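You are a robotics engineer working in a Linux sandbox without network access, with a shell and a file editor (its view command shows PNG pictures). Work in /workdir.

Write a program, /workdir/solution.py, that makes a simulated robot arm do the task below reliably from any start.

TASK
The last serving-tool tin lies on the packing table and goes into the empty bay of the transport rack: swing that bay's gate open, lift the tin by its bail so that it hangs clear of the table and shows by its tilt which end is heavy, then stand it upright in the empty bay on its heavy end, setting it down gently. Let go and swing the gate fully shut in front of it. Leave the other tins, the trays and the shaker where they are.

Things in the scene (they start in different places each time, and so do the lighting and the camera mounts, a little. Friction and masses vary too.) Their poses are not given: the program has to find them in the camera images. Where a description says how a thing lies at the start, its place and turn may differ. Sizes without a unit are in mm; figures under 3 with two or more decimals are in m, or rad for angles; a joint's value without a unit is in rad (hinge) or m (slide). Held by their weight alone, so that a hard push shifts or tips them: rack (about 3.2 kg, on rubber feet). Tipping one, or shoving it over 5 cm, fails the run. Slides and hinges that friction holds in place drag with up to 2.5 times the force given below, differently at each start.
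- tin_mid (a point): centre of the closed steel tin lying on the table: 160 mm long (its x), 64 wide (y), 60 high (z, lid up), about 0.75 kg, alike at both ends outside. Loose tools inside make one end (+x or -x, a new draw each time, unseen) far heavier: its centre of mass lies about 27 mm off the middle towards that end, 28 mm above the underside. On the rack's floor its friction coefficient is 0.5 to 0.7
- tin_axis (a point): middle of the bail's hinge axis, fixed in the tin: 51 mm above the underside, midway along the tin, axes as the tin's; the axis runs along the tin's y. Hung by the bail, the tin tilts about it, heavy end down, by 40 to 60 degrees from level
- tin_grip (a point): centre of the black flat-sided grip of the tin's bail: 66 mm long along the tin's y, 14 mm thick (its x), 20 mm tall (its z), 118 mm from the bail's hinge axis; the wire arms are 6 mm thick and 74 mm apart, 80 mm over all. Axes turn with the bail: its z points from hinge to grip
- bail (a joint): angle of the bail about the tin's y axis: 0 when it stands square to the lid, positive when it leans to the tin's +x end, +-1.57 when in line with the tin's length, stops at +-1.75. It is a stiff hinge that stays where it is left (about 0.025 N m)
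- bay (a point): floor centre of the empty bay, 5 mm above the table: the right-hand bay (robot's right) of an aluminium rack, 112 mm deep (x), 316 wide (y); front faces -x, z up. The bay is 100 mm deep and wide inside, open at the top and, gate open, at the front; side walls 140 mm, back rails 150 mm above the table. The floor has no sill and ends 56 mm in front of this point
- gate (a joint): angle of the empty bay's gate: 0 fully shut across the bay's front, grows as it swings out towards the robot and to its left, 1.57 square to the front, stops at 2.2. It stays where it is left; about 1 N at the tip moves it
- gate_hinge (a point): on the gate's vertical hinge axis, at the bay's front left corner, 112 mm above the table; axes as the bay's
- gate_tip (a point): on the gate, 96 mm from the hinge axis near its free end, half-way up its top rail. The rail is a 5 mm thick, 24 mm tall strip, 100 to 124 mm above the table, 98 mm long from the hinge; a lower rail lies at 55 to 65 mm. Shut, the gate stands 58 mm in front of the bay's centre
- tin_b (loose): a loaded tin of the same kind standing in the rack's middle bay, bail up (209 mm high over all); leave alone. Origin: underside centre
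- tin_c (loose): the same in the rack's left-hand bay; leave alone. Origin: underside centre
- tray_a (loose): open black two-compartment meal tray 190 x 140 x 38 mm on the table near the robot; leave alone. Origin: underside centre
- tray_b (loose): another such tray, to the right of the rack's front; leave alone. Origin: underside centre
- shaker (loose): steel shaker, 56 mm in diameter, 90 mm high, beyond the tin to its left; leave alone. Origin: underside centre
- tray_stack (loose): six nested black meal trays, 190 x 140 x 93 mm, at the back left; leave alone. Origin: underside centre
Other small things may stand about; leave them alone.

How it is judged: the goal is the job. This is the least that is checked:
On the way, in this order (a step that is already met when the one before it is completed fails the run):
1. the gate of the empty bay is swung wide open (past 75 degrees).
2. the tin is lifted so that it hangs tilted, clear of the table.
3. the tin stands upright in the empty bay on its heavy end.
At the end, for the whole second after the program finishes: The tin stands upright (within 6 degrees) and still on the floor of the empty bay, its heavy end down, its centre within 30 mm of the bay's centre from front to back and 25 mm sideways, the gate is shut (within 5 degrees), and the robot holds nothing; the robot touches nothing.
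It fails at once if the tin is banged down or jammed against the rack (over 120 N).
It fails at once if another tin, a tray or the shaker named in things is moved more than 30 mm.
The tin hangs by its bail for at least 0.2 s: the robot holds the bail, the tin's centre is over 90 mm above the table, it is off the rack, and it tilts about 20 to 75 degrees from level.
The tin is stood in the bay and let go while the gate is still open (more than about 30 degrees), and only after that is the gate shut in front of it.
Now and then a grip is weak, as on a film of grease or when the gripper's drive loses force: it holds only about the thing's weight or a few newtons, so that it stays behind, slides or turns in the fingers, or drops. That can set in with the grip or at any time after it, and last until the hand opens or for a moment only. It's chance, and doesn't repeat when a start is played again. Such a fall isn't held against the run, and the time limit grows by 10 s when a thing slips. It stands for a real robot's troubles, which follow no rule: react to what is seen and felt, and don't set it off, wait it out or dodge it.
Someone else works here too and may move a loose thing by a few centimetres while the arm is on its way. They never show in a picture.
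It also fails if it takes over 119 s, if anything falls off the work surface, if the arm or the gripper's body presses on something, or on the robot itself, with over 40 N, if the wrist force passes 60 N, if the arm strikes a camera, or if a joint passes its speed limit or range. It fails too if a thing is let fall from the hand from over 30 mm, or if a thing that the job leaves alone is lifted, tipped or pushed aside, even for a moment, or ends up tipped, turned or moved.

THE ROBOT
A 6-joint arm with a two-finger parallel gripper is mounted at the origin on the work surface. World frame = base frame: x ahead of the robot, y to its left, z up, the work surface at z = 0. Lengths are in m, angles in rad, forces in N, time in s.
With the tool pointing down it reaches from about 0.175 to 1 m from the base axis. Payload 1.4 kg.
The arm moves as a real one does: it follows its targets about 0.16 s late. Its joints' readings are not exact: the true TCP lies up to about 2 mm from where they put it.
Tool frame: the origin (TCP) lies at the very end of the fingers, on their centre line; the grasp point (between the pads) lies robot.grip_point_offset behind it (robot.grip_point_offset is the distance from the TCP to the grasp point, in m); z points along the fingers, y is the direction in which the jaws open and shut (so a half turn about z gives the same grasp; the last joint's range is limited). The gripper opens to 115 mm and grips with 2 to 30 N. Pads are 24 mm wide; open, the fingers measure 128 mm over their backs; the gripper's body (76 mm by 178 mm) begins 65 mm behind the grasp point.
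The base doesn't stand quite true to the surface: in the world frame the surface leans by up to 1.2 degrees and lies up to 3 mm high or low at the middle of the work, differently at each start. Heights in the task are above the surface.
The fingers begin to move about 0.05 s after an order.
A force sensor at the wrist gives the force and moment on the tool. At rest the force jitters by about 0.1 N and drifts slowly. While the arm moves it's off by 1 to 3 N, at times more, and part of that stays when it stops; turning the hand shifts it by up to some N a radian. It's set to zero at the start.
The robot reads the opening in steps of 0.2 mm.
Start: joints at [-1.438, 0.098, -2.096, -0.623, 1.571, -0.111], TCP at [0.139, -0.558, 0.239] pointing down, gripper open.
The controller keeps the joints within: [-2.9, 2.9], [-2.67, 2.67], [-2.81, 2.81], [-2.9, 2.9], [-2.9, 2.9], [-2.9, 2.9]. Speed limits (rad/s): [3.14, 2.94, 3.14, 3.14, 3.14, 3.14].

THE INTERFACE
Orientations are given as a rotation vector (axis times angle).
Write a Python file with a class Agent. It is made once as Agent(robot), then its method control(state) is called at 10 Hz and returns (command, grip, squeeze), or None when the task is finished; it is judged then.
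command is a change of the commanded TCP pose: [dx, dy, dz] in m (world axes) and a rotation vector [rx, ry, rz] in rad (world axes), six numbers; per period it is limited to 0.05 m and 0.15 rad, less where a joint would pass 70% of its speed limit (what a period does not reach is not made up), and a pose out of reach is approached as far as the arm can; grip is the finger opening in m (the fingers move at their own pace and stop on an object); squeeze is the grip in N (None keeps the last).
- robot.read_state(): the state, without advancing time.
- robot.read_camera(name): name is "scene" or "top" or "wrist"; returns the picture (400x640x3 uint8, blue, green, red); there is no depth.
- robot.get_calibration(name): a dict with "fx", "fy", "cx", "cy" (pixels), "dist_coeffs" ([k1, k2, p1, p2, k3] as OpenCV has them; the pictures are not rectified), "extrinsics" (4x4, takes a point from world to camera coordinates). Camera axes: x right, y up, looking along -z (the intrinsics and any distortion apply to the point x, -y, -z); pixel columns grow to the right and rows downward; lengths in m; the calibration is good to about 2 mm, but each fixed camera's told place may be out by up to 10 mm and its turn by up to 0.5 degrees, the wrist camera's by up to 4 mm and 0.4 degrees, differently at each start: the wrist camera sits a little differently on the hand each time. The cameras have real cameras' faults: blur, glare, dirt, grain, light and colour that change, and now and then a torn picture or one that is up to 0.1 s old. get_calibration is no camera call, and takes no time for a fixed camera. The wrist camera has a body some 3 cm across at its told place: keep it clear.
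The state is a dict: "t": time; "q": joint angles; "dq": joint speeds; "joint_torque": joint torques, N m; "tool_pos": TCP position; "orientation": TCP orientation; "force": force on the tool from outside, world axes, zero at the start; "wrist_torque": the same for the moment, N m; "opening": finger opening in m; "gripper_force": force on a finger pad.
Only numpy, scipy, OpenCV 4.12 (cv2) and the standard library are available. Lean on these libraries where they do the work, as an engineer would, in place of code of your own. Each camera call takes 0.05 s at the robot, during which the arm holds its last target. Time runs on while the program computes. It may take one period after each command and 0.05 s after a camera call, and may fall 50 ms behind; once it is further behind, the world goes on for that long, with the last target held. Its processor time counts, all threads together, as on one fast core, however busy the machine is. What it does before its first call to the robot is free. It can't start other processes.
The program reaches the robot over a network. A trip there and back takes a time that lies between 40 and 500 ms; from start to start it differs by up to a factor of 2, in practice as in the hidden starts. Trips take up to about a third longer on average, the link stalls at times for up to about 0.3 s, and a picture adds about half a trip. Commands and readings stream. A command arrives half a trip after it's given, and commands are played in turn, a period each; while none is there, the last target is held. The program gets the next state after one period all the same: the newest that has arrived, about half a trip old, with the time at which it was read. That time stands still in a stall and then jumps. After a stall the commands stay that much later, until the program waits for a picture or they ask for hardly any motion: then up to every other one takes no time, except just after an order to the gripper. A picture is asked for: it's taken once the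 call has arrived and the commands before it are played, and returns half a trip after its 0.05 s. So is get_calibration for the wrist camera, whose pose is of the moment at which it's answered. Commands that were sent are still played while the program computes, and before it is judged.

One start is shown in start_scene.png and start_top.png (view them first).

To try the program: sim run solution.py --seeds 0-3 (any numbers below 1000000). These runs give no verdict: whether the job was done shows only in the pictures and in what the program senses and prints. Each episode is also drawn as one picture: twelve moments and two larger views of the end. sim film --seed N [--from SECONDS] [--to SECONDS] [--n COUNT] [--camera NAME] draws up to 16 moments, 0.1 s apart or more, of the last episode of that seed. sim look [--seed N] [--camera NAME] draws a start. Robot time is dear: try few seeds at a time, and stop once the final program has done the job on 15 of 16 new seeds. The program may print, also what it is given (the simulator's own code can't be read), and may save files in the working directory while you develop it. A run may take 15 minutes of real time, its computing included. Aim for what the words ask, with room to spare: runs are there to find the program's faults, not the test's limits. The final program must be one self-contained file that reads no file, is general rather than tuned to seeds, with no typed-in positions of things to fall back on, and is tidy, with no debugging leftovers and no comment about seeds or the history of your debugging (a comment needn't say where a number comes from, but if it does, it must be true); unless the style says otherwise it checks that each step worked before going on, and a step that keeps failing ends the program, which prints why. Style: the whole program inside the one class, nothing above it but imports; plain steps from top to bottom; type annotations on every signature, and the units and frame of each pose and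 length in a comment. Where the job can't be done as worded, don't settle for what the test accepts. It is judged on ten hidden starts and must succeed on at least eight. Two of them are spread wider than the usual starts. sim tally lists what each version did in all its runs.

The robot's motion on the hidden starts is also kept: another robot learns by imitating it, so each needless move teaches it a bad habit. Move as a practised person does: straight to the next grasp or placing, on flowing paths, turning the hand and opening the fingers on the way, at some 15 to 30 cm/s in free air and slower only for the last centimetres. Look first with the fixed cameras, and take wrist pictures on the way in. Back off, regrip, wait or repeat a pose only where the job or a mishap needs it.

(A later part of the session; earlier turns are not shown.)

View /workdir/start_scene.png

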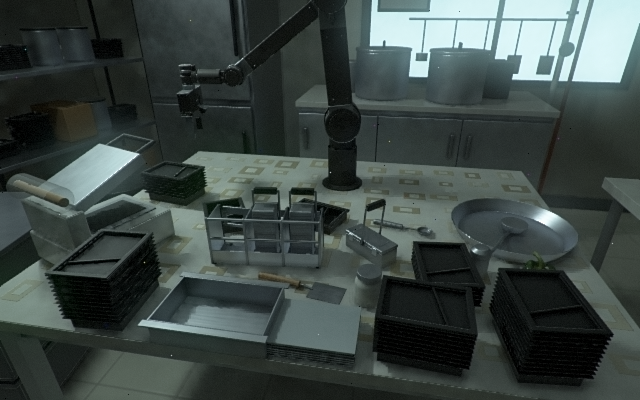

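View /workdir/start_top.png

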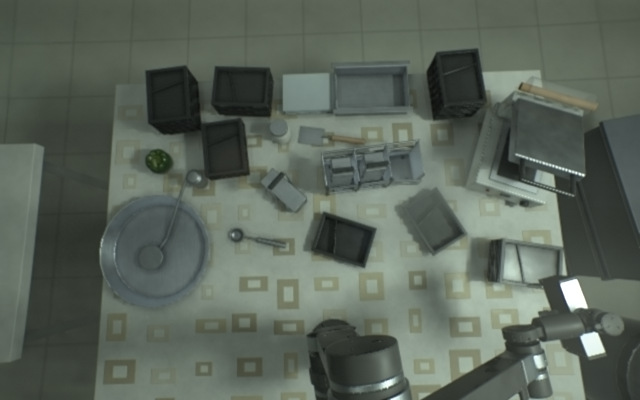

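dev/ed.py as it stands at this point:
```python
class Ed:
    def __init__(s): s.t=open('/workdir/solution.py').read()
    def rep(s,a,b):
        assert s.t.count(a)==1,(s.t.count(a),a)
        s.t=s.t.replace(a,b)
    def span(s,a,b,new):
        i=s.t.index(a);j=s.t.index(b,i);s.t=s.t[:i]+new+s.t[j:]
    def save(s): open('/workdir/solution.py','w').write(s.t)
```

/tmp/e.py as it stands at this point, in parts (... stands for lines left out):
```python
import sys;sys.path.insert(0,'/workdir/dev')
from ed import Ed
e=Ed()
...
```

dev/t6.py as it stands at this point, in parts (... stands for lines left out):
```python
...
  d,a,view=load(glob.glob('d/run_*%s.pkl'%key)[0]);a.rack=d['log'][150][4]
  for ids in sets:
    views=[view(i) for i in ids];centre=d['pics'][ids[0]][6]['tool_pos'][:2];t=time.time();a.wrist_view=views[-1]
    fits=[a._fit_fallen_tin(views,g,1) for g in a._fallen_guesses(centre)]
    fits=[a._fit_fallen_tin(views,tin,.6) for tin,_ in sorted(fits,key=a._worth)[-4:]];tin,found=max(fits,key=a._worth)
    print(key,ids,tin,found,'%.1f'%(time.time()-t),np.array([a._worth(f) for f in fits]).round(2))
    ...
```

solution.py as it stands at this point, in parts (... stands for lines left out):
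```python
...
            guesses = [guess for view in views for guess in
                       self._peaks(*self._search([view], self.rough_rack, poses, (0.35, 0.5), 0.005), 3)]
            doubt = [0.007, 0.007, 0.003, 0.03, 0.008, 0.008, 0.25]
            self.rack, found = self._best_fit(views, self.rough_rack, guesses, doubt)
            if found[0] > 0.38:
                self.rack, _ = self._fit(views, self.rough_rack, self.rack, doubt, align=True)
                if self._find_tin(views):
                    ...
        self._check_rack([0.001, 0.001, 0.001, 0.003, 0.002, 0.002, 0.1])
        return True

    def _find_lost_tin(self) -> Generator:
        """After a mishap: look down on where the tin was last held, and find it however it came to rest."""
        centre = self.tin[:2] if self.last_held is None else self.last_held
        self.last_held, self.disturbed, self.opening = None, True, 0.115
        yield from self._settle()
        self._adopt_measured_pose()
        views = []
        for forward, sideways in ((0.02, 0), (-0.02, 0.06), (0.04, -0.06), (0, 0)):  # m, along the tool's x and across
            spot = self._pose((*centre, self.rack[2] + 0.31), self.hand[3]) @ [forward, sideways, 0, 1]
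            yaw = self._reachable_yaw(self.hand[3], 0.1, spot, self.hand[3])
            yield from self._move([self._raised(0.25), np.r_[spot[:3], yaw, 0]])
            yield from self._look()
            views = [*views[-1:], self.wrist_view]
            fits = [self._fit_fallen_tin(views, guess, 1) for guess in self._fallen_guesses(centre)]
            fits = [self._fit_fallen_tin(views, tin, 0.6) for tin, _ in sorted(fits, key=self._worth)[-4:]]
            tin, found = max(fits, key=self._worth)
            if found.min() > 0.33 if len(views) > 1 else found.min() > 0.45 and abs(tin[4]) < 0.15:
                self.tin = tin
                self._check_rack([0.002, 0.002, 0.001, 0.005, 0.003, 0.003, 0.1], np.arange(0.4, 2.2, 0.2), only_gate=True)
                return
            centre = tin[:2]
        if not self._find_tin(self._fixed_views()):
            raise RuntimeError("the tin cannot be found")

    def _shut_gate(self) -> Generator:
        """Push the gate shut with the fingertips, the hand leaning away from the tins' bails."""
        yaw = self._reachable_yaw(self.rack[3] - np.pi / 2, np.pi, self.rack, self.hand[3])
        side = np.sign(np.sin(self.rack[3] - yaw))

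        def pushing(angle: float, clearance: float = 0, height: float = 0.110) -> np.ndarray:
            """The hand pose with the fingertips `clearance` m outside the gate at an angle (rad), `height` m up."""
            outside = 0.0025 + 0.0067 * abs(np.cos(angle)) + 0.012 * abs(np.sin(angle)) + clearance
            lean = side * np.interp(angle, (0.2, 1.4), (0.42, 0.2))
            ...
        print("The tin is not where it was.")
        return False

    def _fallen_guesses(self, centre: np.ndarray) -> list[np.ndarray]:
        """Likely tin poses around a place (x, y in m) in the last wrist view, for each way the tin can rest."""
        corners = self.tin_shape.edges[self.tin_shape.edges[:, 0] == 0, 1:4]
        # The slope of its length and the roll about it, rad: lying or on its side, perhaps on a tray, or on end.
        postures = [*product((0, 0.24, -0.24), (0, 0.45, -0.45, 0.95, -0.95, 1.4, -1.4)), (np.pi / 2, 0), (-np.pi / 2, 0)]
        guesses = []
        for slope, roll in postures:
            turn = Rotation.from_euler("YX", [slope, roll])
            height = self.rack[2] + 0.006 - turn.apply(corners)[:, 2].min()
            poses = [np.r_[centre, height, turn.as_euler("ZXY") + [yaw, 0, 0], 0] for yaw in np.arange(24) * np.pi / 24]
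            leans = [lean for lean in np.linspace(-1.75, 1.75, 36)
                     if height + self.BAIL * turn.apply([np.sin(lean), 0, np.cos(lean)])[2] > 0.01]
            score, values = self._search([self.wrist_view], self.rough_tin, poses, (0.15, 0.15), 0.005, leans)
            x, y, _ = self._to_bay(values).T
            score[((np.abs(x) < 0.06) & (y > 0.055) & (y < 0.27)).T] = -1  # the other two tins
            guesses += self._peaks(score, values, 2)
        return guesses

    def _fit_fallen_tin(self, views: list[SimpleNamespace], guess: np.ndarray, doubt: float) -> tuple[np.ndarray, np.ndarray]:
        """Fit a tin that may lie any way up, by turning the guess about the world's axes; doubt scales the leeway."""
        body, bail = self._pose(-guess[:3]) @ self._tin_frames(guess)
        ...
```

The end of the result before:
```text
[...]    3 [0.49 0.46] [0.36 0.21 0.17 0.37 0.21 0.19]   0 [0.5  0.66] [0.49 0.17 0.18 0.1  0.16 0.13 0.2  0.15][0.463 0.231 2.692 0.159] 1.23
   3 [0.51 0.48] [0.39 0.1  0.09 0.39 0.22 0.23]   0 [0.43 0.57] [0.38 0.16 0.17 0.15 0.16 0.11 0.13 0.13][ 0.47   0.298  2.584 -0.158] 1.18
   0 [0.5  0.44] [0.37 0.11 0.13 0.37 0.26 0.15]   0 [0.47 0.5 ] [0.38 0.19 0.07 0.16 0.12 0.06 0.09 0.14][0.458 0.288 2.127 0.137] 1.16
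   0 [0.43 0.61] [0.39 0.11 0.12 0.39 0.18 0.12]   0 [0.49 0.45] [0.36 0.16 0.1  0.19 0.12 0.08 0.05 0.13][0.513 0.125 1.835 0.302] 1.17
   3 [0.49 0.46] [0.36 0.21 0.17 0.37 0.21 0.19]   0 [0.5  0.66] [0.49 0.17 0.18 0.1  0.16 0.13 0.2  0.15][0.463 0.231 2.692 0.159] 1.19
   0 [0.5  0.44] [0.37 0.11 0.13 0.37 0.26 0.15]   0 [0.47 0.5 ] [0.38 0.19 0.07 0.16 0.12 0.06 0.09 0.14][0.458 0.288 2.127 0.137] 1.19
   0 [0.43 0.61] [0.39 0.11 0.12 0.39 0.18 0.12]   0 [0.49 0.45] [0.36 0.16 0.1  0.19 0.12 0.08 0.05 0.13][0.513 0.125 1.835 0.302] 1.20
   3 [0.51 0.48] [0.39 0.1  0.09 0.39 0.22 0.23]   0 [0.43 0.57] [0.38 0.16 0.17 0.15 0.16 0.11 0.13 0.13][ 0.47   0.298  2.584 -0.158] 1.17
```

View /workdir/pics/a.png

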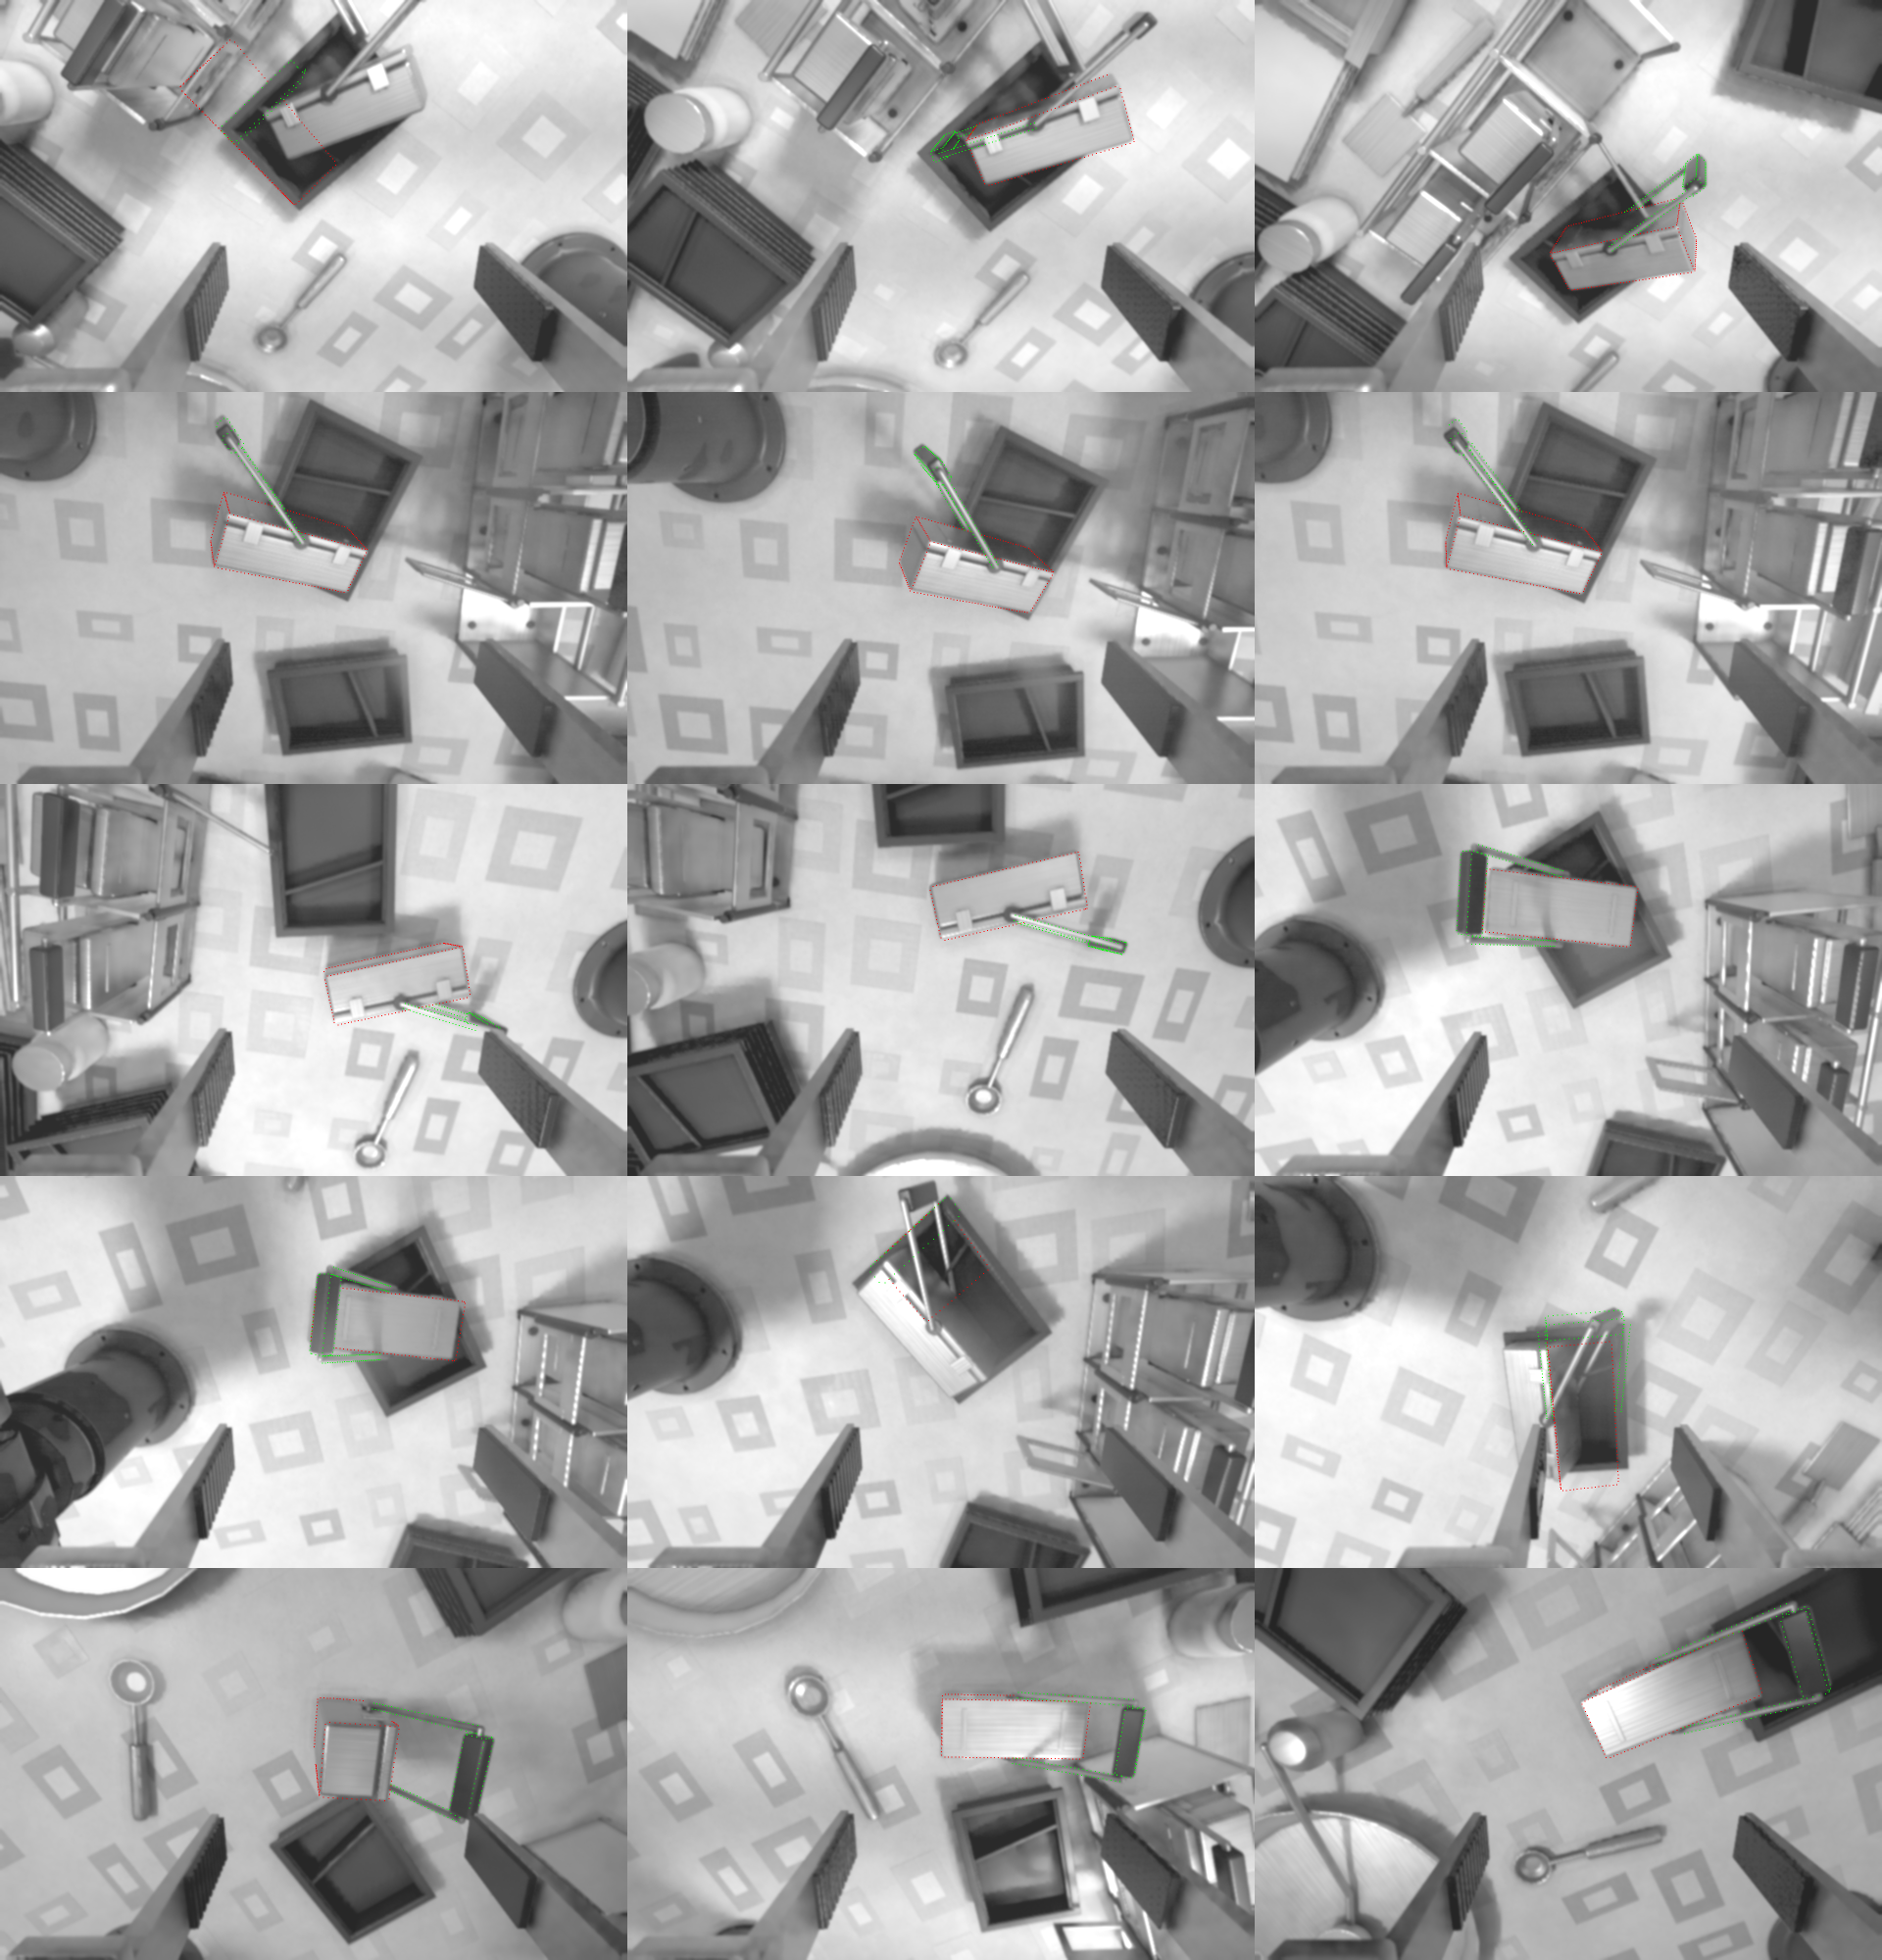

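```bash
cd /workdir; cat > /tmp/e.py <<'E'
import sys;sys.path.insert(0,'/workdir/dev')
from ed import Ed
e=Ed()
e.rep('''            self.rack, found = self._best_fit(views, self.rough_rack, guesses, doubt)
''','''            fits = [self._fit(views, self.rough_rack, guess, doubt) for guess in guesses]
            self.rack, found = max(fits, key=lambda fit: fit[1][0])
''')
e.span('    def _find_lost_tin','    def _shut_gate','''    def _find_lost_tin(self) -> Generator:
        """After a mishap: look down on where the tin was last held, and find it however it came to rest."""
        centre = self.tin[:2] if self.last_held is None else self.last_held
        self.last_held, self.disturbed, self.opening = None, True, 0.115
        yield from self._settle()
        self._adopt_measured_pose()
        # Slope of the tin's length and roll about it, rad: level or on its side, perhaps on a tray, or on end.
        postures = [*product((0, 0.24, -0.24), (0, 0.4, -0.4, 0.8, -0.8, 1.15, -1.15, 1.45, -1.45)),
                    (np.pi / 2, 0), (-np.pi / 2, 0)]
        views, earlier = [], []
        for forward, sideways in ((0.02, 0), (0, 0.06), (0.04, -0.06), (0, 0)):  # m, along the tool's x and across
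            spot = self._pose((*centre, self.rack[2] + 0.31), self.hand[3]) @ [forward, sideways, 0, 1]
            yaw = self._reachable_yaw(self.hand[3], 0.1, spot, self.hand[3])
            yield from self._move([self._raised(0.25), np.r_[spot[:3], yaw, 0]])
            yield from self._look()
            views = [*views[-1:], self.wrist_view]
            tin, found = self._fallen_fits(views, centre, postures[:1], [])[-1]
            sure = found.min() > 0.47 and np.abs(tin[4:6]).max() < 0.15
            if not sure:  # any other posture must show in two views, as a tray's edges can pass for the tin's in one
                earlier = self._fallen_fits(views, centre, postures, [tin for tin, _ in earlier])
                tin, found = earlier[-1]
                sure = found.min() > 0.35 and len(views) > 1
            if sure:
                self.tin = tin
                self._check_rack([0.002, 0.002, 0.001, 0.005, 0.003, 0.003, 0.1], np.arange(0.4, 2.2, 0.2), only_gate=True)
                return
            centre = tin[:2]
        if not self._find_tin(self._fixed_views()):
            raise RuntimeError("the tin cannot be found")

''')
e.span('    def _fallen_guesses','        for slope, roll in postures','''    def _fallen_fits(self, views: list[SimpleNamespace], centre: np.ndarray, postures: list[tuple[float, float]],
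                     earlier: list[np.ndarray]) -> list[tuple[np.ndarray, np.ndarray]]:
        """The best few fits, best last, of a tin near centre (x, y in m) in one of the postures or earlier poses."""
        corners = self.tin_shape.edges[self.tin_shape.edges[:, 0] == 0, 1:4]
        guesses = list(earlier)
''')
e.rep('self._search([self.wrist_view], self.rough_tin, poses, (0.15','self._search(views[-1:], self.rough_tin, poses, (0.15')
e.rep('''        return guesses

''','''        fits = sorted((self._fit_fallen_tin(views, guess, 1) for guess in guesses), key=self._worth)
        guesses = [tin for tin, _ in fits[-3:]]
        for tin, _ in sorted(fits, key=lambda fit: fit[1][0])[-3:]:  # the body may be right and the bail wrong
            score, values = self._search(views, self.rough_tin, [tin], (0.004, 0.004), 0.003, np.linspace(-1.75, 1.75, 71))
            guesses += self._peaks(score, values, 1)
        return sorted((self._fit_fallen_tin(views, guess, 0.6) for guess in guesses), key=self._worth)

''')
e.save()
E
python3 /tmp/e.py; python3 - <<'E'
s=open('/workdir/dev/t6.py').read()
i=s.index('    fits=[a._fit_fallen_tin(views,g');j=s.index('    print(key')
s=s[:i]+'''    P=[(x,y) for x in (0,.24,-.24) for y in (0,.4,-.4,.8,-.8,1.15,-1.15,1.45,-1.45)]+[(np.pi/2,0),(-np.pi/2,0)]
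    print('    flat',*a._fallen_fits(views,centre,P[:1],[])[-1])
    fits=a._fallen_fits(views,centre,P,[f[0] for f in fits] if len(ids)>1 else []);tin,found=fits[-1]
'''+s[j:]
open('/workdir/dev/t6.py','w').write(s)
E
python3 dev/t6.py "[('3785',[[7],[7,8],[8,9]]),('6705',[[7],[7,8]]),('2404',[[7],[7,8]]),('5490',[[7],[7,8]]),('8480',[[7],[7,12]]),('1053',[[7]]),('2530',[[6]]),('9922',[[7]])]"; cat solution.py | head -470
```

```text
    flat [ 0.4259 -0.0174  0.0521  1.0502 -0.0838  0.2722  1.9622] [0.5227 0.2018]
3785 [7] [ 0.4501 -0.029   0.0754 -0.5317  1.1898  1.5792  3.1279] [0.569  0.2401] 5.4 [0.18 0.22 0.24 0.25 0.27 0.27]
    flat [ 0.4273 -0.0162  0.059   1.0001 -0.0081  0.1106  0.8315] [0.4015 0.2462]
3785 [7, 8] [ 0.4647  0.0214  0.0571 -0.6337 -1.3781 -1.9922  2.7329] [0.5118 0.25  ] 8.1 [0.23 0.24 0.24 0.24 0.24 0.25]
    flat [ 0.6477  0.1457  0.0899  1.5032  0.011  -0.3715 -1.6135] [0.2844 0.3009]
3785 [8, 9] [ 0.4498 -0.0269  0.0619 -0.429   1.1914  1.4853  0.3159] [0.5132 0.4571] 9.6 [0.36 0.36 0.36 0.37 0.37 0.37]
    flat [ 0.3498 -0.0782  0.0395  3.0031 -0.0029  0.0057 -0.3881] [0.461  0.3379]
6705 [7] [ 0.3276 -0.1029  0.059  -2.2112  1.1569 -1.1725 -0.251 ] [0.5013 0.5016] 5.6 [0.15 0.25 0.25 0.3  0.38 0.39]
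    flat [ 0.3496 -0.0781  0.0395 -0.1374  0.0016 -0.0026  0.3959] [0.4341 0.267 ]
6705 [7, 8] [ 0.3282 -0.1022  0.059  -2.2388  1.1613 -1.1433 -0.2208] [0.495  0.4824] 7.8 [0.36 0.36 0.37 0.37 0.37 0.37]
    flat [ 0.2818  0.1063  0.0351 -0.0728  0.2973  0.1989 -0.4332] [0.2771 0.2571]
2404 [7] [ 0.3195  0.0602  0.0345  0.4926 -1.4374  0.1126 -0.9297] [0.636  0.4064] 5.1 [0.33 0.39 0.41 0.41 0.41 0.42]
    flat [ 0.4501  0.1016  0.0127  1.5865 -0.0276  0.2237 -1.5499] [0.3107 0.1526]
2404 [7, 8] [ 0.3201  0.06    0.0345  0.5963 -1.4214  0.217  -0.8666] [0.58   0.4948] 7.8 [0.42 0.43 0.43 0.43 0.43 0.44]
    flat [ 0.35    0.0232  0.07    2.8079  0.1506 -0.0317  0.6493] [0.6769 0.6141]
5490 [7] [ 0.3502  0.0231  0.0701  2.8083  0.1517 -0.0652  0.6527] [0.6692 0.6101] 5.2 [0.2  0.38 0.5  0.5  0.53 0.58]
    flat [ 0.3506  0.0233  0.0699  2.8085  0.1568 -0.1173  0.6584] [0.5586 0.5807]
5490 [7, 8] [0.3499 0.0234 0.0699 2.8077 0.1579 0.0105 0.6504] [0.5988 0.568 ] 7.8 [0.47 0.48 0.48 0.48 0.5  0.5 ]
    flat [ 0.366  -0.0147  0.0526  2.1225  0.1262  0.1529  0.6883] [0.4529 0.3066]
8480 [7] [ 0.3467 -0.0276  0.0459  2.1453  1.1096 -0.0248  1.0095] [0.521 0.529] 5.0 [0.24 0.28 0.38 0.41 0.42 0.42]
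    flat [ 0.3692 -0.0107  0.0886  2.1256  0.1331  0.0055  1.1515] [0.4578 0.2404]
8480 [7, 12] [ 0.3481 -0.0277  0.0484  2.1659  1.1201 -0.0495  0.9951] [0.396  0.5518] 7.6 [0.15 0.18 0.25 0.33 0.33 0.34]
    flat [ 0.4643  0.173   0.0582  2.5668  0.0547  0.0222 -0.414 ] [0.3669 0.5164]
1053 [7] [ 0.4457  0.1912  0.0793  2.6019  0.0008 -1.5961 -0.6103] [0.5225 0.6464] 5.4 [0.17 0.33 0.33 0.38 0.47 0.48]
    flat [ 0.5101  0.1945  0.0422  2.6878  0.0152  0.0306 -1.1426] [0.655  0.4249]
2530 [6] [ 0.5101  0.1942  0.0427  2.6815  0.0011  0.0294 -1.0368] [0.6218 0.4856] 5.3 [0.28 0.44 0.44 0.44 0.46 0.46]
    flat [ 0.4414  0.0922  0.0644  1.5398  0.1183  0.0776 -0.8797] [0.6159 0.514 ]
9922 [7] [ 0.4435  0.0931  0.0662  1.5699  0.0485  0.084  -0.8745] [0.6167 0.5452] 5.2 [0.31 0.36 0.41 0.43 0.47 0.5 ]
from itertools import product
from types import SimpleNamespace
from typing import Any, Callable, Generator, Sequence

import cv2
import numpy as np
from scipy import ndimage
from scipy.interpolate import make_interp_spline
from scipy.spatial.transform import Rotation


class Agent:
    """Opens the rack's gate, stands the tin in the empty bay on its heavy end and shuts the gate.

    Lengths are in m, angles in rad, forces in N and poses in the world frame, unless a comment says otherwise.
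    Bay frame: origin on the table under the empty bay's centre, x to its back, y to its left, z up.
    Hand pose: [x, y, z of the TCP, yaw of the tool's x axis, lean about that axis from pointing down].
    Rack pose: [x, y, z, yaw, roll, pitch of the bay frame, gate angle].
    Tin pose: [x, y, z of the middle of the bail's hinge, yaw, roll, tilt (+x end down), bail's lean from upright].
    A step that moves the arm is a generator: it yields one command per period.
    """

    PERIOD = 0.1  # s
    HINGE = np.array([-0.058, 0.052, 0.0])  # the gate's axis, m, bay frame
    FLOOR = 0.005  # the bay's floor, m above the table
    GATE_OPEN = 1.83  # rad
    BAIL = 0.118  # from the bail's hinge to the centre of its grip, m
    HALF_LENGTH = 0.080  # from the bail's hinge to an end of the tin, m
    UNDERSIDE = 0.051  # from the bail's hinge to the tin's underside, m
    BITE = 0.015  # how far the TCP reaches past the centre of the grip, m
    CARRY = 0.065  # the hanging tin's lowest edge, m above the table: clear of the trays
    SQUEEZE = 23.0  # N

    def __init__(self, robot: Any) -> None:
        self.robot = robot
        self.random = np.random.default_rng(0)
        self.rack_shape = self._shape(self._rack_parts(), self._rack_frames, 0.007)
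        self.rough_rack = self._shape(self._rack_parts(), self._rack_frames, 0.02)
        self.tin_shape = self._shape(self._tin_parts(), self._tin_frames, 0.004)
        self.rough_tin = self._shape(self._tin_parts(), self._tin_frames, 0.012)
        self.fingers = self._shape(self._finger_parts(), self._finger_frames, 0.002)

        self.state = robot.read_state()
        self.hand = np.zeros(5)  # the commanded hand pose
        self._adopt_measured_pose()
        self.opening, self.squeeze = 0.115, self.SQUEEZE  # m, N
        self.cameras = {name: self._camera(name) for name in ("top", "scene", "wrist")}
        self.rack, self.tin = np.zeros(7), np.zeros(7)  # their poses as last seen
        self.unloaded = np.zeros(3)  # the force reading with an empty hand, N
        self.last_held: np.ndarray | None = None  # x, y where the tin was last felt in the hand, m
        self.disturbed = False  # whether the tin may no longer lie level
        self.wrist_view: SimpleNamespace | None = None  # the newest one
        self.steps = self._job()

    def control(self, state: dict) -> tuple[np.ndarray, float, float] | None:
        """One period: the next command of the job, or None when it has ended."""
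        self.state = state
        try:
            return next(self.steps), self.opening, self.squeeze
        except StopIteration:
            print("Done: the tin stands in its bay on its heavy end, and the gate is shut.")
        except RuntimeError as reason:
            print(f"Gave up: {reason}.")
        return None

    # ------------------------------------------------------------------ the job

    def _job(self) -> Generator:
        """The whole task, from top to bottom."""
        self._survey()
        yield from self._open_gate()
        for _ in range(5):
            if ((yield from self._grasp_bail()) and (yield from self._lift_tin())
                    and (yield from self._carry_tin()) and (yield from self._stand_tin())):
                break
            yield from self._find_lost_tin()
            if self._stands_in_bay():
                break
            if self.rack[6] < 1.45:
                yield from self._open_gate()
        else:
            raise RuntimeError("the tin could not be stood in the bay")
        yield from self._shut_gate()

    def _survey(self) -> None:
        """Calibrate the wrist camera on the fingers; find the rack and the tin with the fixed cameras."""
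        wrist = self.cameras["wrist"]
        wrist.extrinsics = wrist.extrinsics @ self._tool(self.state)  # from here on: tool to camera
        for _ in range(3):
            view = self._view("wrist", wrist.extrinsics)
            shift, found = self._fit([view], self.fingers, np.array([0, 0, 0, self.state["opening"]]), [0.003] * 3 + [0])
            if found.mean() > 0.35:
                wrist.extrinsics = wrist.extrinsics @ self._pose(shift[:3])
                break

        for _ in range(3):
            views = self._fixed_views()
            poses = [np.array([0.55, -0.1, 0, yaw, 0, 0, 0.2]) for yaw in np.arange(-0.77, 0.8, 0.07)]
            guesses = [guess for view in views for guess in
                       self._peaks(*self._search([view], self.rough_rack, poses, (0.35, 0.5), 0.005), 3)]
            doubt = [0.007, 0.007, 0.003, 0.03, 0.008, 0.008, 0.25]
            fits = [self._fit(views, self.rough_rack, guess, doubt) for guess in guesses]
            self.rack, found = max(fits, key=lambda fit: fit[1][0])
            if found[0] > 0.38:
                self.rack, _ = self._fit(views, self.rough_rack, self.rack, doubt, align=True)
                if self._find_tin(views):
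                    return
        raise RuntimeError("the fixed cameras do not show the rack and the tin")

    def _find_tin(self, views: list[SimpleNamespace]) -> bool:
        """Look for the tin lying anywhere within reach."""
        poses = [np.array([0.5, 0.1, self.UNDERSIDE, yaw, 0, 0, 0]) for yaw in np.arange(24) * np.pi / 24]
        score, values = self._search(views, self.rough_tin, poses, (0.35, 0.55), 0.005, np.arange(-12, 13) * 0.06)
        x, y, _ = self._to_bay(values).T
        score[((np.abs(x) < 0.08) & (y > -0.08) & (y < 0.29)).T] = -1  # the rack and its tins
        self.tin, found = self._best_fit(views, self.rough_tin, self._peaks(score, values, 8),
                                         [0.004, 0.004, 0.003, 0.06, 0.008, 0.008, 0.08])
        return found.min() > 0.28

    def _open_gate(self) -> Generator:
        """Reach behind the gate with shut fingers and draw it round."""
        self.opening = 0.0
        for attempt in range(3):
            over = self._in_bay(-0.05, -0.035, 0.235)
            yield from self._move([self._raised(0.235), over] if attempt else [over])
            yield from self._see_rack([0.005, 0.005, 0.004, 0.02, 0.008, 0.008, 0.2], anew=True)
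            start = self.rack[6]
            if start > 1.6:
                return
            behind = self._at_gate(start, 0.072, -0.024, 0.106)
            sweep = [self._at_gate(angle, 0.074, -0.011, 0.106) for angle in np.linspace(start, self.GATE_OPEN, 12)]
            away = self._at_gate(self.GATE_OPEN, 0.074, -0.015, 0.175)
            if (yield from self._move([behind + [0, 0, 0.06, 0, 0], behind, *sweep[1:], away],
                                      speed=0.18, rounding=0.005, stop=self._bump(12))):
                self.rack[6] = self.GATE_OPEN
                yield from self._see_rack([0.001, 0.001, 0.0005, 0.003, 0.002, 0.002, 0.2])
                if self.rack[6] > 1.6:
                    return
            print("The gate is not open yet: reaching for it again.")
        raise RuntimeError("the gate does not open")

    def _grasp_bail(self) -> Generator:
        """Go over the tin, look at it closely and close the fingers on the flat sides of its grip."""
        # Either end may be the heavy one, so the first grasp lies between the two yaws that the bay may call for.
        over = self._over_tin(self.hand[3] if self.disturbed else self.rack[3] - 0.3)
        over = self._over_tin(self._reachable_yaw(over[3], np.pi, over, over[3]))
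        route = [over]
        if np.linalg.norm(over[:2] - self.hand[:2]) > 0.2:  # rise first, and pass in front of the other tins
            x, y, _ = (2 * self._to_bay(self.hand) + self._to_bay(over)) / 3
            route.insert(0, np.r_[self._in_bay(min(-0.14, x), y, 0.25)[:3], (2 * self.hand[3:] + over[3:]) / 3])
        yield from self._move(route, opening=(0.25, 0.06))
        if not (yield from self._see_resting_tin()):
            return False
        if self._bail_fallen():
            yield from self._raise_bail()
            if not (yield from self._see_resting_tin()) or self._bail_fallen():
                return False
        self.unloaded = self.state["force"].copy()
        route = [self._at_grip(0.025 + 0.03 * abs(np.sin(self.tin[4])), self.hand[3]), self._at_grip(-self.BITE, self.hand[3])]
        if not (yield from self._move(route, speed=0.15, arrival=0.015, stop=self._bump(7))):
            print("The fingers met something on the way to the bail.")
            return False
        self.opening = 0.0
        self.squeeze = self.SQUEEZE if abs(self.tin[4]) < 0.2 else 9.0  # on its side it must swivel as it rises
        yield from self._wait(lambda: self.state["opening"] < 0.022 and self.state["gripper_force"] > 6, 1.5)
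        if not 0.010 < self.state["opening"] < 0.022:
            print("The fingers missed the bail.")
            return False
        return True

    def _raise_bail(self) -> Generator:
        """Pinch a bail that has fallen over and swing it nearly upright, letting its grip roll between the pads."""
        print("The bail has fallen over: raising it.")
        yaw, arc = self._nearest(self.tin[3] - np.pi / 2, self.hand[3]), []
        for lean in np.linspace(self.tin[6], 0.15 * np.sign(self.tin[6]), 12):
            grip = self._tin_frames(np.r_[self.tin[:6], lean])[1] @ [0, 0, self.BAIL, 1]
            arc.append(np.r_[grip[:3] - [0, 0, 0.012], yaw, 0])
        self.opening = 0.04
        if (yield from self._move([arc[0] + [0, 0, 0.045, 0, 0], arc[0]], speed=0.15, arrival=0.03, stop=self._bump(7))):
            self.opening, self.squeeze = 0.0, 2.5
            yield from self._wait(lambda: self.state["opening"] < 0.027, 1.0)
            yield from self._move(arc[1:], speed=0.12, rounding=0.004, stop=self._bump(14))
            self.tin[6] = lean
            self.opening = 0.06
            yield from self._wait(lambda: self.state["opening"] > 0.028, 1.0)
        yield from self._move([self.hand + [0, 0, 0.04, 0, 0], self._over_tin(yaw)], speed=0.2)

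    def _lift_tin(self) -> Generator:
        """Lift the tin clear, bringing the bail upright, and see by its tilt which end is heavy."""
        reach = self.BAIL - self.BITE
        upright = np.r_[self.tin[:3] + [0, 0, reach], self.hand[3], 0]
        halfway = (self.hand + upright) / 2
        halfway[:3] = self.tin[:3] + reach * (halfway[:3] - self.tin[:3]) / np.linalg.norm(halfway[:3] - self.tin[:3])
        route = [halfway + [0, 0, 0.01, 0, 0], upright + [0, 0, 0.025, 0, 0], upright]
        route[2][2] = max(self.rack[2] + self.CARRY + self._hang(0.9)[1] + reach, upright[2] + 0.07)
        x, y, _ = self._to_bay(self.tin)
        if x > -0.07 and abs(y) < 0.05:  # out of the bay: the heavy end needs room to swing
            route[1][:2], route[2][:2] = self._in_bay(min(x, -0.03), 0, 0)[:2], self._in_bay(-0.09, 0, 0)[:2]
        yield from self._move(route, speed=0.14, acceleration=0.35, stop=self._dropped)
        expected = [np.r_[self.hand[:3] - [0, 0, reach], self.hand[3] + np.pi / 2, 0, tilt, 0] for tilt in (-0.95, 0.95)]
        if not (yield from self._see_hanging_tin(expected)):
            print("The bail slipped out of the fingers during the lift.")
            return False
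        self.squeeze = self.SQUEEZE
        return True

    def _carry_tin(self) -> Generator:
        """Carry the tin round the open gate to the bay's mouth, turning its heavy end to the front."""
        yaw = self._reachable_yaw(self.hand[3] + self.rack[3] - self.tin[3], 2 * np.pi, self.rack, self.hand[3])
        height = self.CARRY + self._hang(self.tin[5])[1] + self.hand[2] - self.tin[2]
        x, y, _ = self._to_bay(self.hand)
        stops = [(-0.245, 0.09), (-0.225, 0), (-0.125, 0)]  # m, bay frame: by the gate's tip, in line, at the mouth
< truncated lines 241-265 >
...       def holding(angle: float, edge: float, gap: float) -> np.ndarray:
            """The hand pose with the tin tilted by angle (rad), its edge at x = edge and `gap` over the floor (m)."""
            ahead, below = self._hang(angle)
            return np.r_[self._in_bay(edge - ahead, 0, self.FLOOR + gap + below)[:3] + to_tcp, yaw, 0]

        def bears(load: float) -> Callable[[], bool]:
            """A test for the floor bearing over `load` N of the tin, or the tin being gone."""
            return lambda: self._dropped() or self.state["force"][2] - hanging > load

        touched = not (yield from self._move([holding(tilt, first - 0.004, 0.035), holding(tilt, first, -0.016)],
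                                             speed=0.12, rounding=0.01, arrival=0.018, creep=0.009, stop=bears(2.5)))
        if not touched:
            yield from self._wait(bears(2.5), 0.5)
        if not self._dropped():
            gap = self.state["tool_pos"][2] - holding(tilt, first, 0)[2] + 0.001
            arc = [holding(angle, edge, gap) for angle, edge in np.linspace((tilt, first), (np.pi / 2, last), 12)]
            yield from self._move(arc[1:], speed=0.055, rounding=0.001, stop=bears(40))
            yield from self._wait(bears(weight + 3), 0.3)
            yield from self._move([self.hand + np.r_[self._in_bay(0.005, 0, -0.005)[:3] - self.rack[:3], 0, 0]],
                                  speed=0.01, stop=bears(weight - 2))
        if self._dropped():
            print("The tin slipped out of the fingers in the bay.")
            return False

        self.opening = 0.045
        yield from self._wait(lambda: self.state["opening"] > 0.018, 1.0)
        yield from self._move([self._raised(0.245)], speed=0.15)
        yield from self._look()
        self.wrist_view.blockers.append((self.rack_shape.solids, self._rack_frames(self.rack)))
        guess = np.r_[self._in_bay(last + self.UNDERSIDE, 0, self.FLOOR + self.HALF_LENGTH)[:3], self.rack[3], 0, np.pi / 2, 0]
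        self.tin, found = self._fit([self.wrist_view], self.tin_shape, guess, [0.006, 0.004, 0.002, 0.04, 0.015, 0.04, 0.08])
        self.wrist_view.blockers.pop()
        if found[0] < 0.35 or not self._stands_in_bay():
            print("The tin does not stand properly.")
            return False
        self._check_rack([0.001, 0.001, 0.001, 0.003, 0.002, 0.002, 0.1])
        return True

    def _find_lost_tin(self) -> Generator:
        """After a mishap: look down on where the tin was last held, and find it however it came to rest."""
        centre = self.tin[:2] if self.last_held is None else self.last_held
        self.last_held, self.disturbed, self.opening = None, True, 0.115
        yield from self._settle()
        self._adopt_measured_pose()
        # Slope of the tin's length and roll about it, rad: level or on its side, perhaps on a tray, or on end.
        postures = [*product((0, 0.24, -0.24), (0, 0.4, -0.4, 0.8, -0.8, 1.15, -1.15, 1.45, -1.45)),
                    (np.pi / 2, 0), (-np.pi / 2, 0)]
        views, earlier = [], []
        for forward, sideways in ((0.02, 0), (0, 0.06), (0.04, -0.06), (0, 0)):  # m, along the tool's x and across
            spot = self._pose((*centre, self.rack[2] + 0.31), self.hand[3]) @ [forward, sideways, 0, 1]
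            yaw = self._reachable_yaw(self.hand[3], 0.1, spot, self.hand[3])
            yield from self._move([self._raised(0.25), np.r_[spot[:3], yaw, 0]])
            yield from self._look()
            views = [*views[-1:], self.wrist_view]
            tin, found = self._fallen_fits(views, centre, postures[:1], [])[-1]
            sure = found.min() > 0.47 and np.abs(tin[4:6]).max() < 0.15
            if not sure:  # any other posture must show in two views, as a tray's edges can pass for the tin's in one
                earlier = self._fallen_fits(views, centre, postures, [tin for tin, _ in earlier])
                tin, found = earlier[-1]
                sure = found.min() > 0.35 and len(views) > 1
            if sure:
                self.tin = tin
                self._check_rack([0.002, 0.002, 0.001, 0.005, 0.003, 0.003, 0.1], np.arange(0.4, 2.2, 0.2), only_gate=True)
                return
            centre = tin[:2]
        if not self._find_tin(self._fixed_views()):
            raise RuntimeError("the tin cannot be found")

    def _shut_gate(self) -> Generator:
        """Push the gate shut with the fingertips, the hand leaning away from the tins' bails."""
        yaw = self._reachable_yaw(self.rack[3] - np.pi / 2, np.pi, self.rack, self.hand[3])
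        side = np.sign(np.sin(self.rack[3] - yaw))

        def pushing(angle: float, clearance: float = 0, height: float = 0.110) -> np.ndarray:
            """The hand pose with the fingertips `clearance` m outside the gate at an angle (rad), `height` m up."""
            outside = 0.0025 + 0.0067 * abs(np.cos(angle)) + 0.012 * abs(np.sin(angle)) + clearance
            lean = side * np.interp(angle, (0.2, 1.4), (0.42, 0.2))
            return np.r_[self._at_gate(angle, 0.076, outside, height)[:3], yaw, lean]

        for attempt in range(3):
            start = self.rack[6]
            route = [pushing(start, 0.018, 0.19), pushing(start, 0.016)]
            if attempt == 0:
                route.insert(0, (2 * pushing(start, 0.018, 0.245) + self.hand) / 3)
            route += [pushing(angle) for angle in np.linspace(start, 0, 14)[1:-1]] + [pushing(0, -0.0015 * attempt)]
            yield from self._move(route, speed=0.18, rounding=0.007, arrival=0.006, creep=0.02,
                                  opening=(0.05, 0.0), stop=self._bump(14))
            yield from self._wait(lambda: False, 0.1)
            yield from self._move([pushing(0, 0.02, 0.125), pushing(0, 0.03, 0.2)], speed=0.15)
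            yield from self._look()
            if self._check_rack([0.002, 0.002, 0.002, 0.005, 0.003, 0.003, 0.06], (0, 0.15, 0.4)) and self.rack[6] < 0.055:
                return
            print("The gate is not seen shut: pushing it again.")
        raise RuntimeError("the gate does not shut")

    # ------------------------------------------------------------------ looking at the things

    def _see_rack(self, doubt: Sequence[float], anew: bool = False) -> Generator:
        """Update the rack's pose from a wrist picture. doubt is per parameter; anew searches some cm around."""
        for _ in range(3):
            yield from self._look()
            guesses = [self.rack]
            if anew:
                poses = [self.rack + [0, 0, 0, turn, 0, 0, 0] for turn in (-0.06, -0.03, 0, 0.03, 0.06)]
                guesses += self._peaks(*self._search([self.wrist_view], self.rough_rack, poses, (0.045, 0.045), 0.003), 1)
            rack, found = self._best_fit([self.wrist_view], self.rack_shape, guesses, doubt)
            if found[0] > 0.3 and found[1] > 0.2:
                self.rack = rack
                return
        raise RuntimeError("the wrist camera does not show the rack and its gate")

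    def _check_rack(self, doubt: Sequence[float], angles: Sequence[float] = (), only_gate: bool = False) -> bool:
        """Refine the rack's pose from the last wrist view, past the tin; angles (rad) are gate angles to try.

        Returns whether the gate was seen.
        """
        view = self.wrist_view
        view.blockers.append((self.tin_shape.solids + [0, 0, 0, 0, 0.004, 0.004, 0.004], self._tin_frames(self.tin)))
        guesses = [np.r_[self.rack[:6], angle] for angle in angles] or [self.rack]
        rack, found = self._best_fit([view], self.rack_shape, guesses, doubt)
        if found[0] > 0.35 and not only_gate:
            self.rack[:6] = rack[:6]
        if found.min() > 0.27:
            self.rack[6] = rack[6]
        return found.min() > 0.27

    def _see_resting_tin(self) -> Generator:
        """Update the resting tin's pose from a wrist picture, allowing for it to have been moved a little."""
        for _ in range(2):
            yield from self._look()
            views = [self.wrist_view]
            poses = [self.tin + [0, 0, 0, turn, 0, 0, 0] for turn in np.arange(-5, 6) * 0.07]
            leans = self.tin[6] - self.tin[5] + np.arange(-14, 15) * 0.035
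            guesses = [self.tin, *self._peaks(*self._search(views, self.rough_tin, poses, (0.07, 0.07), 0.003, leans), 2)]
            if self.disturbed:
                if np.abs(self.tin[4:6]).max() < 0.35:  # it may have settled flat since
                    level = np.r_[self.tin[:2], self.rack[2] + self.UNDERSIDE, self.tin[3], 0, 0, self.tin[6]]
                    poses = [level + [0, 0, 0, turn, 0, 0, 0] for turn in np.arange(-5, 6) * 0.07]
                    guesses += self._peaks(*self._search(views, self.rough_tin, poses, (0.07, 0.07), 0.003, leans), 1)
                tin, found = max((self._fit_fallen_tin(views, guess, 0.5) for guess in guesses), key=self._worth)
            else:
                tin, found = self._best_fit(views, self.tin_shape, guesses, [0.003, 0.003, 0.005, 0.04, 0.01, 0.01, 0.04])
            if found[0] > 0.35 and found[1] > 0.28:
                self.tin = tin
                return True
        print("The tin is not where it was.")
        return False

    def _fallen_fits(self, views: list[SimpleNamespace], centre: np.ndarray, postures: list[tuple[float, float]],
                     earlier: list[np.ndarray]) -> list[tuple[np.ndarray, np.ndarray]]:
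        """The best few fits, best last, of a tin near centre (x, y in m) in one of the postures or earlier poses."""
        corners = self.tin_shape.edges[self.tin_shape.edges[:, 0] == 0, 1:4]
        guesses = list(earlier)
        for slope, roll in postures:
            turn = Rotation.from_euler("YX", [slope, roll])
            height = self.rack[2] + 0.006 - turn.apply(corners)[:, 2].min()
            poses = [np.r_[centre, height, turn.as_euler("ZXY") + [yaw, 0, 0], 0] for yaw in np.arange(24) * np.pi / 24]
            leans = [lean for lean in np.linspace(-1.75, 1.75, 36)
                     if height + self.BAIL * turn.apply([np.sin(lean), 0, np.cos(lean)])[2] > 0.01]
            score, values = self._search(views[-1:], self.rough_tin, poses, (0.15, 0.15), 0.005, leans)
            x, y, _ = self._to_bay(values).T
            score[((np.abs(x) < 0.06) & (y > 0.055) & (y < 0.27)).T] = -1  # the other two tins
            guesses += self._peaks(score, values, 2)
        fits = sorted((self._fit_fallen_tin(views, guess, 1) for guess in guesses), key=self._worth)
        guesses = [tin for tin, _ in fits[-3:]]
        for tin, _ in sorted(fits, key=lambda fit: fit[1][0])[-3:]:  # the body may be right and the bail wrong
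            score, values = self._search(views, self.rough_tin, [tin], (0.004, 0.004), 0.003, np.linspace(-1.75, 1.75, 71))
            guesses += self._peaks(score, values, 1)
        return sorted((self._fit_fallen_tin(views, guess, 0.6) for guess in guesses), key=self._worth)

    def _fit_fallen_tin(self, views: list[SimpleNamespace], guess: np.ndarray, doubt: float) -> tuple[np.ndarray, np.ndarray]:
        """Fit a tin that may lie any way up, by turning the guess about the world's axes; doubt scales the leeway."""
        body, bail = self._pose(-guess[:3]) @ self._tin_frames(guess)

        def frames(change: np.ndarray) -> np.ndarray:
            """The guess's frames, shifted (m) and turned (rad), with the bail swung further (rad)."""
            return self._pose(guess[:3] + change[:3], *change[3:6]) @ np.array([body, bail @ self._pose(pitch=change[6])])

        shape = SimpleNamespace(edges=self.tin_shape.edges, solids=self.tin_shape.solids, frames=frames)
        change, found = self._fit(views, shape, np.zeros(7), doubt * np.array([0.005, 0.005, 0.009, 0.06, 0.11, 0.11, 0.07]))
        yaw, roll, tilt = Rotation.from_matrix(frames(change)[0, :3, :3]).as_euler("ZXY")
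        lean = (tilt + guess[6] - guess[5] + change[6] + np.pi) % (2 * np.pi) - np.pi
        return np.r_[guess[:3] + change[:3], yaw, roll, tilt, lean], found

    def _see_hanging_tin(self, expected: list[np.ndarray]) -> Generator:
        """Measure how the tin hangs, starting from expected poses; afterwards its +x end is the heavy one.

        Returns False if the hand holds nothing.
        """
        for attempt in range(3):
            if self._dropped():
                return False
            yield from self._look()
            if self._dropped() or self.unloaded[2] - self.state["force"][2] < 3:
                return False
            # The grip may have slid down and along (m) and swivelled (rad) between the pads.
            slips = product((0, 0.013), (0,), (0,)) if attempt == 0 else product(
                (-0.01, 0.003, 0.016), (-0.012, 0, 0.012), (-0.15, 0, 0.15))
            guesses = []
            for tin, (down, along, swivel) in product(expected, slips):
                grip = self._tin_frames(tin)[1] @ [0, along, self.BAIL - down, 1]
                hinge = self._pose(grip[:3], tin[3], tin[4] + swivel, tin[6]) @ [0, 0, -self.BAIL, 1]
                guesses.append(np.r_[hinge[:3], tin[3], tin[4] + swivel, tin[5:]])
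            doubt = (1 + attempt / 2) * np.array([0.003, 0.003, 0.004, 0.01, 0.025, 0.1, 0.025])
            tin, found = self._best_fit([self.wrist_view], self.tin_shape, guesses, doubt)
            if found[0] > (0.42, 0.36, 0.28)[attempt] and 0.45 < abs(tin[5]) < 1.3:
                self.tin = tin if tin[5] > 0 else self._reversed(tin)
                return True
        raise RuntimeError("the tin is held, but its tilt cannot be seen")

    def _stands_in_bay(self) -> bool:
        """Whether the tin, as last seen, stands on end near the middle of the bay."""
        body = self._tin_frames(self.tin)[0]
        x, y, _ = self._to_bay(body @ [0, 0, -0.021, 1])
        return abs(body[2, 0]) > np.cos(0.15) and abs(x) < 0.024 and abs(y) < 0.02

    def _bail_fallen(self) -> bool:
        """Whether the bail has fallen too far over for the hand to line up with it."""
        slant = np.arcsin(abs(self._tin_frames(self.tin)[1, 2, 0]))
        return slant - abs(self._at_grip(-self.BITE, 0)[4]) > 0.25

    # ------------------------------------------------------------------ places

    def _in_bay(self, x: float, y: float, z: float) -> np.ndarray:
        """The hand pose at a point of the bay frame (m), pointing down with the jaws along the bay's x."""
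        return np.r_[(self._rack_frames(self.rack)[0] @ [x, y, z, 1])[:3], self.rack[3] - np.pi / 2, 0]

    def _to_bay(self, pose: np.ndarray) -> np.ndarray:
        """The place of a world pose, or of an array of them, in the bay frame, m."""
        bay = self._rack_frames(self.rack)[0]
        return (pose[..., :3] - bay[:3, 3]) @ bay[:3, :3]

    def _at_gate(self, angle: float, radius: float, outside: float, height: float) -> np.ndarray:
        """The hand pose by the gate at an angle (rad): m along it, m outside it and m over the table.
```

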